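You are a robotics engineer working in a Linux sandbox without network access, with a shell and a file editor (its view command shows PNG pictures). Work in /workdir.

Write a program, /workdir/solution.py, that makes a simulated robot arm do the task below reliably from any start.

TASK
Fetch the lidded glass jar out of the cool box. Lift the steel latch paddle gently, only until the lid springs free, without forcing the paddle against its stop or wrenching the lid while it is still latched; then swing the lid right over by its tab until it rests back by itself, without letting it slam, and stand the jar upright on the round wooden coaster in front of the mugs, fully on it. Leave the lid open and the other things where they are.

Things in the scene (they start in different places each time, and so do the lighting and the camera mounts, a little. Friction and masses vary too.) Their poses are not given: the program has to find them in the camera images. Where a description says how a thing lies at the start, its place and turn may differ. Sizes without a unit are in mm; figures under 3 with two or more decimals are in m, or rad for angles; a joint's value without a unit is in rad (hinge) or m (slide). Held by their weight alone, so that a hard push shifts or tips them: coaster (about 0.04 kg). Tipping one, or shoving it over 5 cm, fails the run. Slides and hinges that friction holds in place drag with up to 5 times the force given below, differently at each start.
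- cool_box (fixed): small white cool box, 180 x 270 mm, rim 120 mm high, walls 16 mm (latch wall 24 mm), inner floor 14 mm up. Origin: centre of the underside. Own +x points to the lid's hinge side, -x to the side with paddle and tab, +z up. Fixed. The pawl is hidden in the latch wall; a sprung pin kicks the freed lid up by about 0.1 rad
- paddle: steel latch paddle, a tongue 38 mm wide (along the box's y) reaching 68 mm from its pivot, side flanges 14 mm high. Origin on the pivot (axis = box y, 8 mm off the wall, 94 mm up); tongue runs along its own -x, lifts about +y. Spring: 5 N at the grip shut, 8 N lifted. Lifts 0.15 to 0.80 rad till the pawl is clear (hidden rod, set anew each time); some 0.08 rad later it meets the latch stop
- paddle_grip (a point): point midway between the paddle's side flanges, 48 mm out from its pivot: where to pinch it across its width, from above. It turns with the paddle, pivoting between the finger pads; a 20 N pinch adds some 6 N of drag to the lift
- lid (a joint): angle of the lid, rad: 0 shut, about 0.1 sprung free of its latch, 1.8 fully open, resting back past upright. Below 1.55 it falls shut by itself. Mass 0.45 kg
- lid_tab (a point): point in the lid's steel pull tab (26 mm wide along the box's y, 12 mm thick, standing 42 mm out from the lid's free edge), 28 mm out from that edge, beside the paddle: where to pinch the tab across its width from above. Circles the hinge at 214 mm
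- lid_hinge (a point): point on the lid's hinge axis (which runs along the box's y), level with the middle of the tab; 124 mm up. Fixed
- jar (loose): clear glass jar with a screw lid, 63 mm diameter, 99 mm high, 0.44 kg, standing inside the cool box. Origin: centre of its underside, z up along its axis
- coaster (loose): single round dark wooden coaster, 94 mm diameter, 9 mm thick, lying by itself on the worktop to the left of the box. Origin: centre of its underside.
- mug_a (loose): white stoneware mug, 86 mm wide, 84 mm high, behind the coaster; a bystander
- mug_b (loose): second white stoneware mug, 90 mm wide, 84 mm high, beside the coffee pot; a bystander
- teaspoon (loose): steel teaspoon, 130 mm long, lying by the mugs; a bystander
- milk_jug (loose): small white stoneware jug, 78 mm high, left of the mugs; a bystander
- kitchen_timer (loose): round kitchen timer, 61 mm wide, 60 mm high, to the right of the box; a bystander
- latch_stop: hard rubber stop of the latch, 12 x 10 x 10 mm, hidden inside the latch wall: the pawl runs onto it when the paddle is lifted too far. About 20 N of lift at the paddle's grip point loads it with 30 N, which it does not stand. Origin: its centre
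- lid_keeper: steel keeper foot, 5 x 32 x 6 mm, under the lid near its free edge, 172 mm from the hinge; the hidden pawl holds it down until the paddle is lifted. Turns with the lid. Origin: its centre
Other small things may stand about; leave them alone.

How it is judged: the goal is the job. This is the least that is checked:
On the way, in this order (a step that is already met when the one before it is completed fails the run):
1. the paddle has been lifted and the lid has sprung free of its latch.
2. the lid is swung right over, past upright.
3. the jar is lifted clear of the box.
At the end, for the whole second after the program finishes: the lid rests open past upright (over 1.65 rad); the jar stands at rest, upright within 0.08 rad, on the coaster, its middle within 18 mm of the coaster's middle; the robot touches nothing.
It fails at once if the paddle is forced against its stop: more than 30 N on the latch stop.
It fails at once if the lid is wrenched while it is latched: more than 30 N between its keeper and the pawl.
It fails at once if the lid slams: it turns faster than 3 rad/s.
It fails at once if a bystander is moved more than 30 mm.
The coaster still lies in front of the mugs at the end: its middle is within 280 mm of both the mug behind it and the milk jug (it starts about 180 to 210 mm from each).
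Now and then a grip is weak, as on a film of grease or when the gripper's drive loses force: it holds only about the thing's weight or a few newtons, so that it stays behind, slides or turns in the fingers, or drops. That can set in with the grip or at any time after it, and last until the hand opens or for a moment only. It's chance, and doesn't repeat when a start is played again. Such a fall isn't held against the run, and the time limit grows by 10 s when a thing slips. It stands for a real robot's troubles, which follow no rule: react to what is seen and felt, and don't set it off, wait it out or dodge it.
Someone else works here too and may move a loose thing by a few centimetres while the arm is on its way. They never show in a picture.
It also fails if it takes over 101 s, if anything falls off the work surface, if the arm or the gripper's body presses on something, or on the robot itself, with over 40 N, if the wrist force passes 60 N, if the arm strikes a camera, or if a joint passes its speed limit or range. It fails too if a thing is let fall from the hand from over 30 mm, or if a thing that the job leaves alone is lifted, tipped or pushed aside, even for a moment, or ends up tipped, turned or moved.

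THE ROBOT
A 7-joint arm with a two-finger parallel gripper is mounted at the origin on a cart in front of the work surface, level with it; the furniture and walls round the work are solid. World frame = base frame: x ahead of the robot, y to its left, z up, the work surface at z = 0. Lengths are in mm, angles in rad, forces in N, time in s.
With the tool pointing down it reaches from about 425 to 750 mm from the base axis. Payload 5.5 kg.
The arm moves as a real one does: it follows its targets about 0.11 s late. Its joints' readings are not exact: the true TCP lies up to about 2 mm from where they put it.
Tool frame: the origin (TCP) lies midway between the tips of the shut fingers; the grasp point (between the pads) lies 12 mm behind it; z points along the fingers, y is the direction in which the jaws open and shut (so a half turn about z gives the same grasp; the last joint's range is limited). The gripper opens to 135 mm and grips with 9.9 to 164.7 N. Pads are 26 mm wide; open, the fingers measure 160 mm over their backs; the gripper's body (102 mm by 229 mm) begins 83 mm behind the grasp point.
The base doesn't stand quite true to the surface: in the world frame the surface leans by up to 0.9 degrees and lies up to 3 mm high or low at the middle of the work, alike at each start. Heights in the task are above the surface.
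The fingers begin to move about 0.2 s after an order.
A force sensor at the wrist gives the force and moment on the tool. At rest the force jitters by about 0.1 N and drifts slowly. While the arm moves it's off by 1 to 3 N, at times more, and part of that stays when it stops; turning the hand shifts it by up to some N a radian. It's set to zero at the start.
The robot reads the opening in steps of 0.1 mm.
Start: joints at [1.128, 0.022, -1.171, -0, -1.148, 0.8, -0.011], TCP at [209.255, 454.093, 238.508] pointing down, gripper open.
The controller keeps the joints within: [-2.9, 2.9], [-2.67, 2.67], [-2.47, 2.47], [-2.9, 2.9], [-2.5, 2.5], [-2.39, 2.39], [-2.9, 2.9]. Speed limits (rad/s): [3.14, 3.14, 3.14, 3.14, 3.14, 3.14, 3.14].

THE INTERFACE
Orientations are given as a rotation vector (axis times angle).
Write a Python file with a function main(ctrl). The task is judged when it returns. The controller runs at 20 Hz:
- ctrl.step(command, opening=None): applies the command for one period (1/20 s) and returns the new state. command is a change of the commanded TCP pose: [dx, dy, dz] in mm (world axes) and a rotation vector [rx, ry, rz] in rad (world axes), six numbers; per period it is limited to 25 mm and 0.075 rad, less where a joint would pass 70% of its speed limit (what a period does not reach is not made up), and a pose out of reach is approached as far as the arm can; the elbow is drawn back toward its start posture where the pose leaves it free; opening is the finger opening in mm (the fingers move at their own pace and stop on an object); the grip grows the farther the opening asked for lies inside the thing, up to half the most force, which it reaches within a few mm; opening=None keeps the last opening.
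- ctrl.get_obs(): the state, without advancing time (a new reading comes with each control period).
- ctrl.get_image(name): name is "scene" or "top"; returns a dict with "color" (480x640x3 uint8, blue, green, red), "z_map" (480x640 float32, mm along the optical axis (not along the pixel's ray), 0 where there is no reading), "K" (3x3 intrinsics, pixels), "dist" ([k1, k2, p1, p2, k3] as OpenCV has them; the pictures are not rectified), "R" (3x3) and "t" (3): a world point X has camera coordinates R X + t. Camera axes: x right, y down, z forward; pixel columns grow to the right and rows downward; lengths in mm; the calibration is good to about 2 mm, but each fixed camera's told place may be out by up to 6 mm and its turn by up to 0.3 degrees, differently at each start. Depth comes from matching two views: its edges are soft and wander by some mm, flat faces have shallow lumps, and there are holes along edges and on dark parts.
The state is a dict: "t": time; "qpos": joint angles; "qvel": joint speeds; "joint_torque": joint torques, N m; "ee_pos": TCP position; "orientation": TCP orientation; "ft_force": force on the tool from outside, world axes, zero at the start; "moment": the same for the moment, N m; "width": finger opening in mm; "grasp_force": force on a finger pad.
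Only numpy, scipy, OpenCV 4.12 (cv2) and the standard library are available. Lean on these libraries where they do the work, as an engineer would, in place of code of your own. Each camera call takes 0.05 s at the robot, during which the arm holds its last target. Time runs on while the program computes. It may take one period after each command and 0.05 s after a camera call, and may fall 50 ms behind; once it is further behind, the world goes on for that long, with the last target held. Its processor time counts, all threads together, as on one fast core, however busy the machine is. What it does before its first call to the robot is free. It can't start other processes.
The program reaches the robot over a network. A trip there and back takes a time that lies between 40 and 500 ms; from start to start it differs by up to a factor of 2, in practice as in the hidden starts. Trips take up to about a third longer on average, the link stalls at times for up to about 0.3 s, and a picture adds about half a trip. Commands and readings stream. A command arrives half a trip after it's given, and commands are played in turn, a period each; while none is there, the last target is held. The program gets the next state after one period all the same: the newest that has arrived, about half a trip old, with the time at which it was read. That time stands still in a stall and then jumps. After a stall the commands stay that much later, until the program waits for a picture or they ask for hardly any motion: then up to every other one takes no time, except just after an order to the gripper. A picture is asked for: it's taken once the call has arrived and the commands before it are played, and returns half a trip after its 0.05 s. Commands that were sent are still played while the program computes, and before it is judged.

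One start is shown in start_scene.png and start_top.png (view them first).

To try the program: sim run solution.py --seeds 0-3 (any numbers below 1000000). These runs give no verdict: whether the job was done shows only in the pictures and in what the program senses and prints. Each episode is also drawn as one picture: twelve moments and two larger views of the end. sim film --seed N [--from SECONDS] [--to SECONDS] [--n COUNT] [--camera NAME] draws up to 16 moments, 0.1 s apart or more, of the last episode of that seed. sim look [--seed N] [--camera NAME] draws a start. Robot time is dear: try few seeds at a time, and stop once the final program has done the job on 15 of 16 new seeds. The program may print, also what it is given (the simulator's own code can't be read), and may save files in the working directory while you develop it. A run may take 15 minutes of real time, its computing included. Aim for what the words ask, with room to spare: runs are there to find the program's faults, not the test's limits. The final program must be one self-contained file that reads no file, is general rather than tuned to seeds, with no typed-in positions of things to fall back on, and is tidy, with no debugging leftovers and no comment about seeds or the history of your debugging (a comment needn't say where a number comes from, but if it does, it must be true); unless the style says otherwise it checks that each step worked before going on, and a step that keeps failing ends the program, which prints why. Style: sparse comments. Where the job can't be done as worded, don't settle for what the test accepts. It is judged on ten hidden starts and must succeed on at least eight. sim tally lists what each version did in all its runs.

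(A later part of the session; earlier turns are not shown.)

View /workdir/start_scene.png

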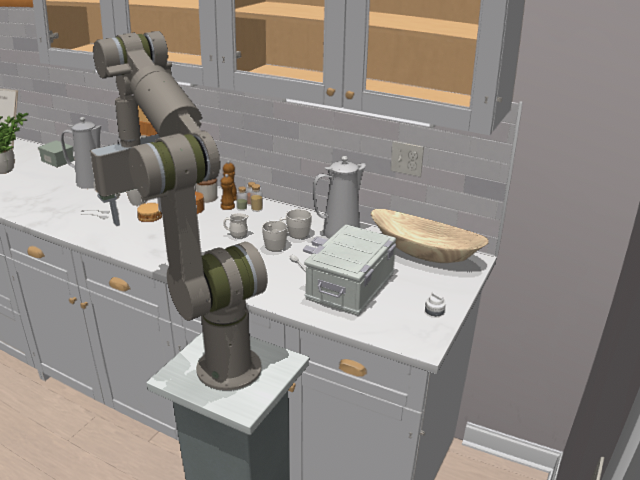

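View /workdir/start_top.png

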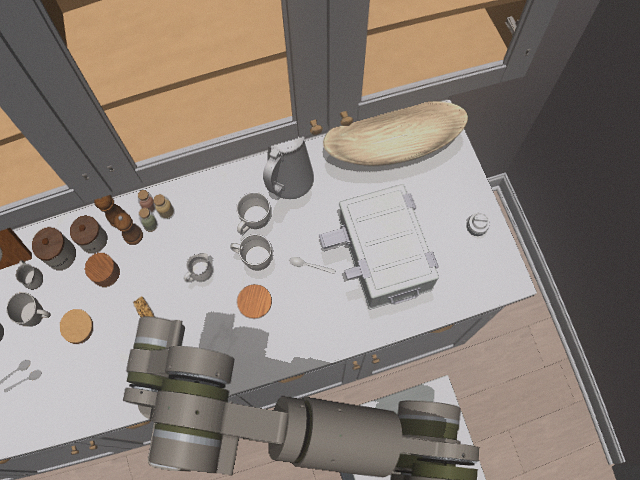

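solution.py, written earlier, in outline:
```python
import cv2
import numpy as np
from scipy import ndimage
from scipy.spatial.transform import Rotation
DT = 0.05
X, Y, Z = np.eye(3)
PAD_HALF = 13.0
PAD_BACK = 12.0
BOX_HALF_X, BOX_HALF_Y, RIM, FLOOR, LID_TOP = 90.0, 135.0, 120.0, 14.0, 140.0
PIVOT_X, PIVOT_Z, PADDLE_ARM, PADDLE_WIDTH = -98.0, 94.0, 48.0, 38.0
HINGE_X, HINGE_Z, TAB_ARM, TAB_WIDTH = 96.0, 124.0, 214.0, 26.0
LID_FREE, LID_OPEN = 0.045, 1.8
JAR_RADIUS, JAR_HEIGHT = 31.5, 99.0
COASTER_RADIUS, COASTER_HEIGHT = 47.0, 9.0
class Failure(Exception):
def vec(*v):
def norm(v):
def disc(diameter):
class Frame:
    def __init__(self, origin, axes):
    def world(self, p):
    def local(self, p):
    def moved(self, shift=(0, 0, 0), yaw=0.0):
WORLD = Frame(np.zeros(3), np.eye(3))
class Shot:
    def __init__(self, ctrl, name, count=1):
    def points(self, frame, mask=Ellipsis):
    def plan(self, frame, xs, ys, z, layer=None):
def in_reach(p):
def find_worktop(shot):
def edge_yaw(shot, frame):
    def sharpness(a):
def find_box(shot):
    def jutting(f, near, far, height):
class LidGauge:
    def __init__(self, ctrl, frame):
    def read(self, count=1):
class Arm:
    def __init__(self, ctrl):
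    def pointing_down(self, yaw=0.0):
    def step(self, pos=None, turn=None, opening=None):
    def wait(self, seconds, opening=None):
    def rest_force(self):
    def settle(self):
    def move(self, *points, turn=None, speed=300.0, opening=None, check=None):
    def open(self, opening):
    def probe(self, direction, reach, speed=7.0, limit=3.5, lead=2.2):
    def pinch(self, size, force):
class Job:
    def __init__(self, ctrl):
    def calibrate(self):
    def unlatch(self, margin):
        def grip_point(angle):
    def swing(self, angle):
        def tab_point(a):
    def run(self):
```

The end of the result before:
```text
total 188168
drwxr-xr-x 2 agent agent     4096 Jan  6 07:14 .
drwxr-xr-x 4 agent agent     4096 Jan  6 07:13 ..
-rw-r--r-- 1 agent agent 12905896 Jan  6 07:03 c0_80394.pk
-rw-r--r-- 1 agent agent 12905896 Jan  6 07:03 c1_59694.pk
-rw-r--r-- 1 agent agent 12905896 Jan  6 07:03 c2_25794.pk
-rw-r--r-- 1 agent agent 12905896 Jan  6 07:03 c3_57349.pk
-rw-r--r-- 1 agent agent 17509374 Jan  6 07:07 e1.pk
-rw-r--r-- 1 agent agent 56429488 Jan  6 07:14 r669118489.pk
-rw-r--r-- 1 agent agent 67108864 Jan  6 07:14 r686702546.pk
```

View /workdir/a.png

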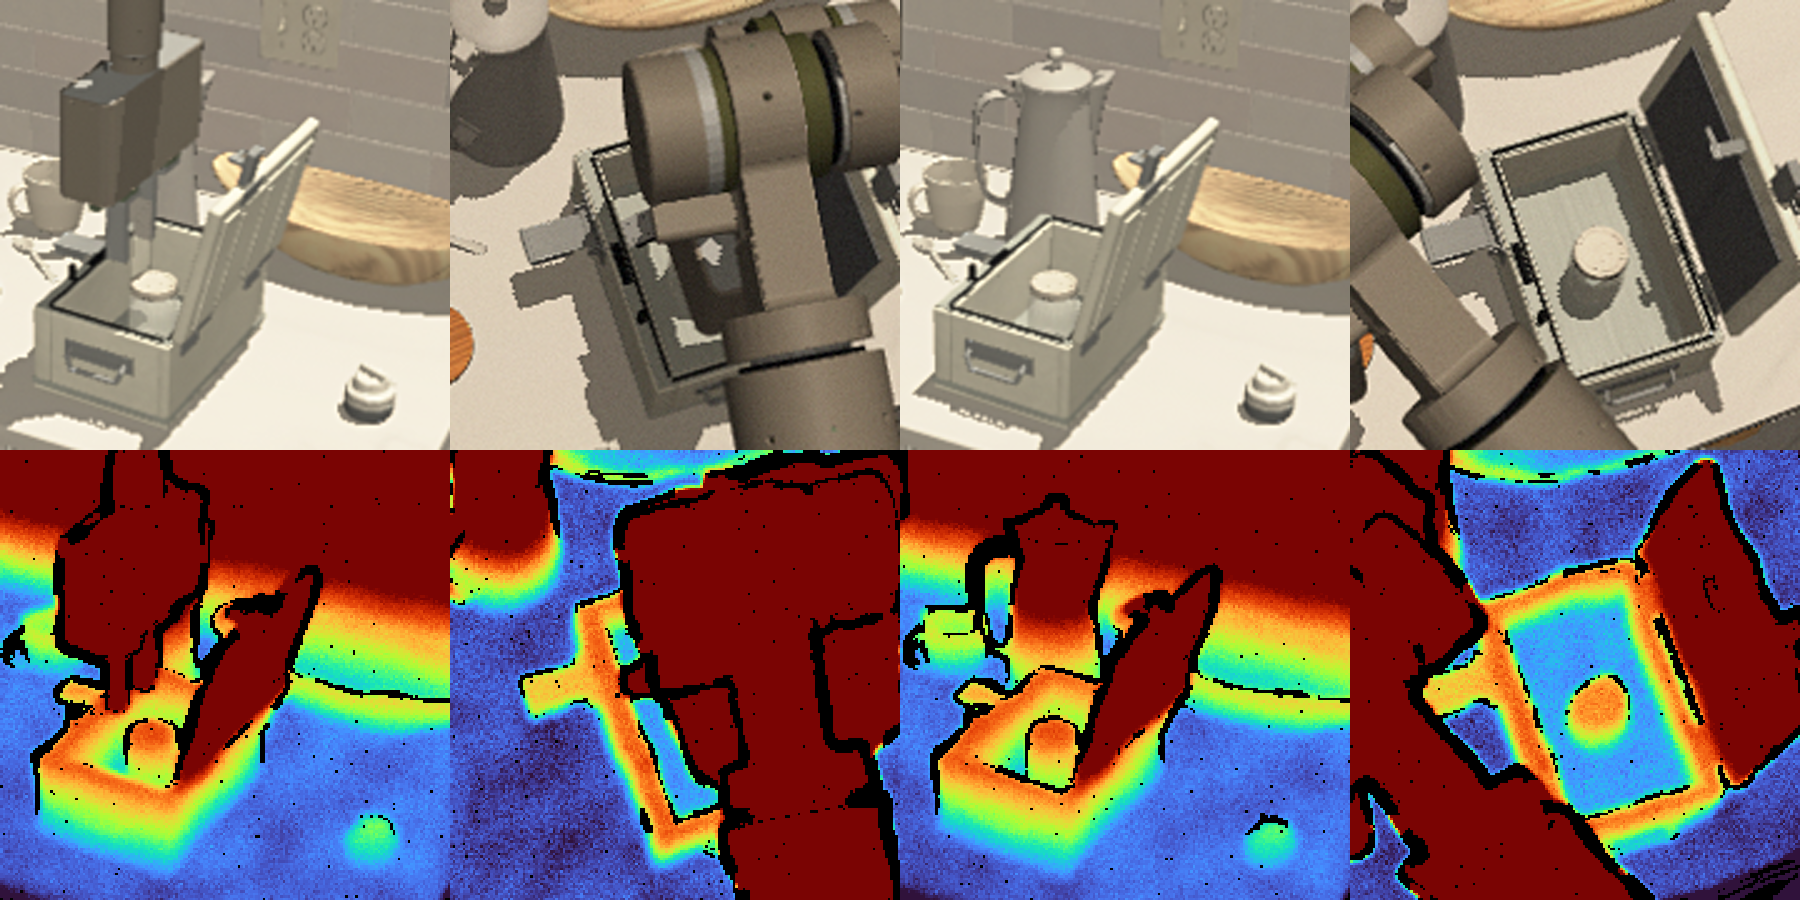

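```bash
cd /workdir; rm d/r686702546.pk; cat > t1.py <<'E'
from solution import *
import pickle,v
L,I=pickle.load(open('d/r669118489.pk','rb'))
class C:
    def __init__(s,ims): s.i=list(ims)
    def get_image(s,n): return s.i.pop(0)
ims=[i[2] for i in I]
f,py,ty=find_box(Shot(C(ims),'top',2))
P=[Shot(C([i[2]]),'scene').points(f) for i in I[2:] if i[1]=='scene'][:15]
b=(P[0]+P[1])/2
for (x0,x1,y0,y1) in ((-70,10,-75,65),(-80,0,-95,125),(-80,-30,-95,125),(-80,70,-95,125)):
    m=(b[...,0]>x0)&(b[...,0]<x1)&(b[...,1]>y0)&(b[...,1]<y1)&(abs(b[...,2]-140)<22)
    r=[];r2=[]
    for p in P[2:]:
        dz=p[m][:,2]-b[m][:,2];a=96-p[m][:,0];k=abs(dz-8)<22
        r.append(np.median(dz[k]/a[k]));r2.append(np.polyfit(a[k],dz[k],1)[0])
    print(m.sum(),np.round(r,3),np.std(r[:-2]).round(4),np.std(r2[:-2]).round(4),np.round(r2[-2:],3))
# edge based
o=[]
for k in (2,3,13,14,15):
    s=Shot(C([ims[k]]),'scene');o.append(np.vstack([cv2.resize(ims[k]['color'][200:320,290:410],(360,360),interpolation=0),cv2.resize(cv2.applyColorMap(np.nan_to_num(np.clip(128+(s.points(f)-b)[200:320,290:410,2]*6,0,255)).astype('u1'),cv2.COLORMAP_TURBO),(360,360),interpolation=0)]))
cv2.imwrite('a.png',np.hstack(o))
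for k,n in ((-2,'top'),(-1,'top'),(-3,'scene'),(-4,'scene'),(-7,'scene'),(-8,'scene')):
    p=Shot(C([ims[k]]),n).points(f)
    q=p[(abs(p[...,0]-4)<52)&(abs(p[...,1])<100)&(abs(p[...,2]-113)<14)]
    c=np.median(q[:,:2],0)
    for _ in range(5):
        w=q[np.hypot(*(q[:,:2]-c).T)<38];c=w[:,:2].mean(0)
    print(n,len(q),len(w),c,np.median(w[:,2]),w[:,:2].std(0))
np.set_printoptions(precision=1,suppress=True,linewidth=200)
for c,op,o in L[::4]:
    if 11<o['t']<19 or 23.6<o['t']<40: print('%.2f'%o['t'],f.local(o['ee_pos']),o['ft_force']@f.axes,'%.1f %.1f'%(o['width'],o['grasp_force']),op and round(op,1))
E
python3 t1.py
```

View /workdir/a.png

```text
597 [-0.005 -0.014 -0.003  0.001 -0.01  -0.022 -0.023 -0.013 -0.008  0.009
  0.     0.099  0.093] 0.0092 0.0264 [0.052 0.028]
813 [-0.005 -0.016 -0.001 -0.003 -0.013 -0.023 -0.025 -0.015 -0.007  0.004
 -0.006  0.096  0.089] 0.0088 0.0238 [0.082 0.045]
471 [-0.004 -0.015  0.001 -0.007 -0.012 -0.028 -0.024 -0.013 -0.006  0.
 -0.008  0.095  0.085] 0.0089 0.0341 [0.105 0.043]
1627 [-0.012 -0.011 -0.003 -0.006 -0.011 -0.012 -0.023 -0.02  -0.013  0.008
 -0.007  0.094  0.088] 0.0078 0.016 [0.102 0.086]
top 307 307 [  3.4329607 -10.980891 ] 109.85608 [14.050703 12.422646]
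top 310 310 [  2.8413165 -10.794003 ] 110.89728 [13.454001 13.012373]
scene 263 219 [ 18.055555 -17.015144] 116.82904 [15.20489  13.541873]
scene 236 199 [ 17.689913 -17.420416] 117.05353 [14.455753 13.537814]
scene 279 217 [ 17.614403 -18.496971] 116.461914 [14.124886 13.517088]
scene 269 201 [ 18.442284 -19.653095] 116.62866 [14.383212 13.642285]
11.17 [-97.3  -6.5 127.4] [-15.9   1.8  -0. ] 0.4 6.9 None
11.38 [-109.3   -7.5  127.5] [-1.8  2.2  0.4] 0.4 0.0 None
11.57 [-133.1   -9.   126.8] [-2.4  1.8 -0.3] 0.4 0.0 None
11.77 [-144.5   -8.1  127.1] [-2.5  1.7 -0.2] 0.4 0.0 None
11.97 [-145.1   -7.6  127.2] [-1.4  1.1 -0.1] 0.4 0.0 None
12.17 [-146.7    2.3  126.1] [-2.4  0.8 -0.5] 0.4 0.0 None
12.38 [-147.8   29.4  122.6] [-1.6  1.3 -0.3] 0.4 0.0 None
12.57 [-147.4   50.9  119.6] [-2.6  2.5  0.4] 0.4 0.0 None
12.78 [-145.2   54.3  119.3] [-2.2  1.1  0.3] 0.4 0.0 70.0
12.97 [-144.5   54.5  119.4] [-2.3  1.4  0.2] 0.4 0.0 70.0
13.17 [-144.3   54.6  119.5] [-2.3  1.3  0.3] 24.0 0.0 70.0
13.37 [-144.2   54.7  119.6] [-2.1  1.6  0.4] 63.4 0.0 70.0
13.57 [-144.2   54.8  119.7] [-2.1  1.5  0.3] 69.9 0.0 None
13.78 [-143.6   54.5  117.8] [-2.2  2.2  1.5] 70.0 0.0 None
13.97 [-141.    54.2   98.7] [-2.2  1.8  0.3] 70.0 0.0 None
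14.18 [-139.2   54.1   84.5] [-2.1  1.8 -0.2] 70.0 0.0 None
14.38 [-139.1   54.4   83.4] [-2.2  1.4  0.2] 70.0 0.0 None
14.57 [-139.1   54.5   83.3] [-2.2  1.5  0. ] 70.0 0.0 69.4
14.77 [-139.1   54.5   83.3] [-2.2  1.6  0.1] 70.0 0.0 67.0
14.97 [-139.2   54.6   83.3] [-2.2  1.5  0.1] 68.2 0.0 64.6
15.17 [-139.2   54.6   83.3] [-2.1  1.3  0.1] 66.0 0.0 62.2
15.38 [-139.2   54.6   83.3] [-2.   1.5 -0. ] 63.4 0.0 59.8
15.53 [-139.2   54.7   83.3] [-1.7  1.5 -0.2] 61.5 0.0 57.4
15.78 [-140.    54.6   83.3] [-2.   1.4 -0.3] 58.6 0.0 55.2
15.97 [-140.    54.6   83.3] [-1.9  1.3 -0.1] 56.9 0.0 52.9
16.18 [-140.    54.6   83.3] [-1.8  1.2 -0.1] 54.5 0.0 50.7
16.38 [-140.    54.6   83.3] [-1.8  1.2  0.1] 52.3 0.0 48.4
16.57 [-140.    54.6   83.3] [-1.8  1.  -0.1] 50.1 0.0 46.2
16.77 [-140.    54.7   83.3] [-1.8  1.2 -0.1] 47.8 0.0 43.9
16.98 [-140.    55.1   83.3] [-0.8  4.1 -1.4] 45.6 1.4 41.8
17.18 [-140.1   56.1   83.3] [ 1.5  9.7 -4.2] 43.3 4.3 46.1
17.37 [-140.2   56.1   80.1] [-1.8  1.5 -1.4] 44.9 0.0 None
17.57 [-140.3   57.1   81.2] [-2.   1.2  0. ] 46.2 0.0 None
17.77 [-139.9   58.1   82.7] [-2.3  1.4 -0. ] 46.2 0.0 37.7
17.98 [-139.9   58.2   83.2] [-2.3  1.4  0.1] 44.7 0.0 37.7
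18.18 [-139.9   58.8   83.3] [-0.7  4.1 -3.8] 38.1 16.7 37.5
18.37 [-139.9   58.8   83.3] [-0.7  4.2 -3.6] 38.1 16.9 37.5
18.57 [-139.9   58.8   83.3] [-0.9  3.7 -3.6] 38.1 23.9 37.5
18.77 [-139.9   58.8   83.3] [-0.7  3.3 -4.5] 38.1 23.8 None
23.66 [-135.9   58.8  105. ] [-21.4   4.8  -8. ] 37.9 21.6 None
23.85 [-135.9   58.8  105.1] [-21.7   5.   -8.2] 37.9 21.6 None
24.06 [-135.9   58.8  105.1] [-22.    4.8  -8.1] 37.9 21.6 None
24.26 [-136.6   58.9  102.4] [-19.2   3.8   7.7] 37.9 22.7 None
24.45 [-137.4   58.9   97.8] [-16.1   2.8   6. ] 37.9 22.8 None
24.66 [-137.8   58.9   94.3] [-15.8   2.8   4.3] 37.9 22.8 None
24.85 [-137.8   58.9   94.2] [-15.8   2.9   4.8] 37.9 22.8 None
25.05 [-137.8   58.9   94.2] [-15.9   2.6   4.7] 37.9 22.8 None
25.26 [-137.8   58.9   94.1] [-15.9   2.7   4.9] 37.9 22.8 None
25.46 [-137.8   58.9   94.1] [-15.9   2.5   4.9] 37.9 22.8 None
25.66 [-137.8   58.9   94.1] [-15.9   2.5   4.9] 37.9 22.8 None
25.86 [-137.8   58.9   94.1] [-16.    2.5   4.8] 37.9 22.8 None
26.06 [-137.8   58.9   94.1] [-16.    2.8   4.9] 37.9 22.8 54.0
26.25 [-137.6   58.4   93.7] [-3.2  1.4  0.2] 43.6 0.0 54.0
26.46 [-137.8   58.1   89.6] [-1.9  1.7 -0.1] 53.8 0.0 None
26.66 [-139.9   58.1   88.9] [-1.6  0.6 -1.8] 54.0 0.0 None
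26.86 [-143.5   58.9  104.4] [-2.1  1.2  0.5] 54.0 0.0 None
27.06 [-145.1   58.7  116.5] [-2.5  1.6  0.8] 54.0 0.0 None
27.43 [-144.5   58.5  119. ] [-1.9  1.6 -0.5] 54.0 0.0 44.0
27.63 [-144.3   53.   128.2] [-1.8  2.2 -1. ] 48.0 0.0 44.0
27.82 [-144.4   39.3  148.2] [-1.9  0.9  0.8] 44.1 0.0 44.0
28.03 [-144.4   26.   164.6] [-2.2  1.3  0.9] 44.0 0.0 44.0
28.23 [-143.6   19.7  170.4] [-2.4  4.1  0.9] 44.0 0.0 44.0
28.43 [-134.5   -6.9  169.6] [-1.5  1.7 -0.5] 44.0 0.0 44.0
28.63 [-122.2  -37.   169.7] [-1.3  0.8 -0.2] 44.0 0.0 44.0
28.83 [-113.5  -57.4  169.4] [-2.1  0.6 -0.1] 44.0 0.0 None
29.03 [-111.   -59.5  167.9] [-2.3  1.9  0.2] 44.0 0.0 None
29.23 [-110.4  -59.6  166.8] [-2.6  1.4  0.5] 44.0 0.0 None
29.43 [-110.   -61.9  154. ] [-2.1  1.   0.4] 44.0 0.0 None
29.63 [-110.1  -60.1  137.6] [-1.6  2.2 -0.7] 44.0 0.0 None
29.83 [-110.2  -59.4  135.3] [-1.9  1.4  0.1] 44.0 0.0 None
30.03 [-110.2  -58.9  135.5] [-1.9  1.4 -0.1] 44.0 0.0 None
30.23 [-110.3  -58.5  135.6] [-1.8  1.5 -0. ] 44.0 0.0 41.6
30.43 [-110.2  -58.7  135.1] [-2.1  1.8 -0. ] 42.7 0.0 39.2
30.62 [-110.3  -58.5  135.1] [-2.3  1.7  0.1] 40.6 0.0 36.8
30.83 [-110.4  -58.3  135.1] [-1.8  1.8  0.1] 38.1 0.0 34.4
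31.03 [-111.1  -58.2  135.1] [-2.1  1.7 -0.1] 35.6 0.0 32.0
31.23 [-111.2  -58.   135.1] [-2.1  1.7  0. ] 33.3 0.0 29.6
31.43 [-111.2  -57.9  135.2] [-2.1  2.3  0. ] 31.0 0.0 27.2
31.63 [-111.1  -58.3  135. ] [ 0.1  6.6 -1. ] 28.5 2.7 30.1
31.83 [-111.3  -57.3  135.3] [-3.6  1.3  0.1] 27.1 0.0 25.7
32.02 [-111.1  -58.5  135.3] [-2.3  1.4 -0.3] 29.7 0.0 25.7
32.23 [-111.1  -57.1  135.5] [-2.9  9.5  0.3] 26.0 15.2 25.7
32.42 [-111.1  -57.1  135.5] [-3.3  9.5  0.1] 26.0 15.2 25.4
32.63 [-111.1  -57.1  135.5] [-3.2  6.2  0.4] 26.0 23.9 25.4
32.83 [-111.1  -57.1  135.3] [-4.1  7.7  0.6] 26.0 23.9 None
33.03 [-110.9  -57.1  137.3] [-3.2  0.4 -1.2] 26.0 24.3 None
33.23 [-110.   -57.1  144.1] [-3.  -1.8 -4. ] 26.0 24.4 None
33.43 [-107.7  -57.1  157.3] [-2.2 -3.3 -4.8] 26.0 24.6 None
33.63 [-103.3  -57.   174.8] [-0.1 -3.1 -4.7] 26.0 24.7 None
33.83 [-96.3 -57.  195.2] [ 0.3 -3.  -5.9] 26.0 24.6 None
34.03 [-87.3 -57.  214.5] [-1.3 -3.5 -5.7] 26.0 24.5 None
34.23 [-76.9 -56.9 232.2] [-3.1 -4.1 -4.1] 26.0 24.3 None
34.42 [-64.3 -56.9 249.6] [-3.8 -2.7 -4. ] 26.0 24.0 None
34.63 [-49.2 -56.8 266.2] [-5.1 -2.2 -1. ] 26.0 23.6 None
34.83 [-33.9 -56.8 280. ] [-5.2  0.2 -1.6] 25.9 23.1 None
35.03 [-15.8 -56.8 293.2] [-3.9  7.9 -1.9] 25.9 22.7 None
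35.23 [  2.  -56.7 303.6] [-2.7  8.8 -3.5] 25.9 22.5 None
35.43 [ 22.4 -56.6 312.9] [-3.2 10.1 -4.8] 25.9 22.4 None
35.63 [ 42.8 -56.5 319.8] [-1.9 11.2 -7.6] 25.9 22.3 None
35.83 [ 62.8 -56.4 324.3] [-3.4 11.1 -9.2] 25.9 22.2 None
36.02 [ 83.  -56.3 326.9] [ -2.7  10.2 -10.2] 25.9 22.0 None
36.23 [100.2 -56.2 327.5] [-3.6 10.2 -9.7] 25.9 22.0 None
36.42 [112.7 -56.1 327.1] [-3.4 10.4 -8. ] 25.9 22.0 None
36.63 [122.2 -56.  326.2] [-4.2  8.7 -6.8] 25.9 22.0 None
36.83 [128.8 -56.  325.4] [-3.6  8.  -5.6] 25.9 22.1 None
37.03 [133.6 -56.  324.6] [-3.6  7.7 -4.1] 25.9 22.1 None
37.23 [137.1 -55.9 324. ] [-3.8  6.7 -3.4] 25.9 22.1 None
37.43 [139.7 -55.9 323.5] [-4.   6.5 -2.4] 25.9 22.2 None
37.62 [141.4 -55.9 323.1] [-3.6  4.6 -1.5] 25.9 22.2 None
37.83 [142.8 -55.8 322.8] [-3.1  0.6  0.5] 25.9 22.3 None
38.03 [143.4 -55.8 322.7] [-2.5 -4.2  4. ] 25.9 22.3 None
38.23 [144.7 -55.8 322.4] [-2.9 -2.6  2.2] 25.9 22.3 None
38.43 [146.  -55.8 322.1] [-2.7 -2.9  1.4] 25.9 22.3 None
38.63 [147.3 -55.8 321.8] [-3.3 -2.9 -0. ] 25.9 22.3 None
38.83 [148.3 -55.7 321.5] [-3.2 -4.6  0.8] 25.9 22.3 None
39.02 [148.8 -55.7 321.4] [-7.9 -4.8  3.4] 25.9 22.2 None
39.23 [148.9 -55.7 321.4] [-13.2  -6.6   7.3] 25.9 22.2 50.0
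39.42 [150.  -54.4 321.7] [-2.   1.2  0.3] 39.9 0.0 50.0
39.63 [150.2 -54.4 321.7] [-2.1  1.5  0.4] 49.9 0.0 None
39.83 [151.4 -52.2 327. ] [-1.8  1.4 -0.8] 50.0 0.0 None
```

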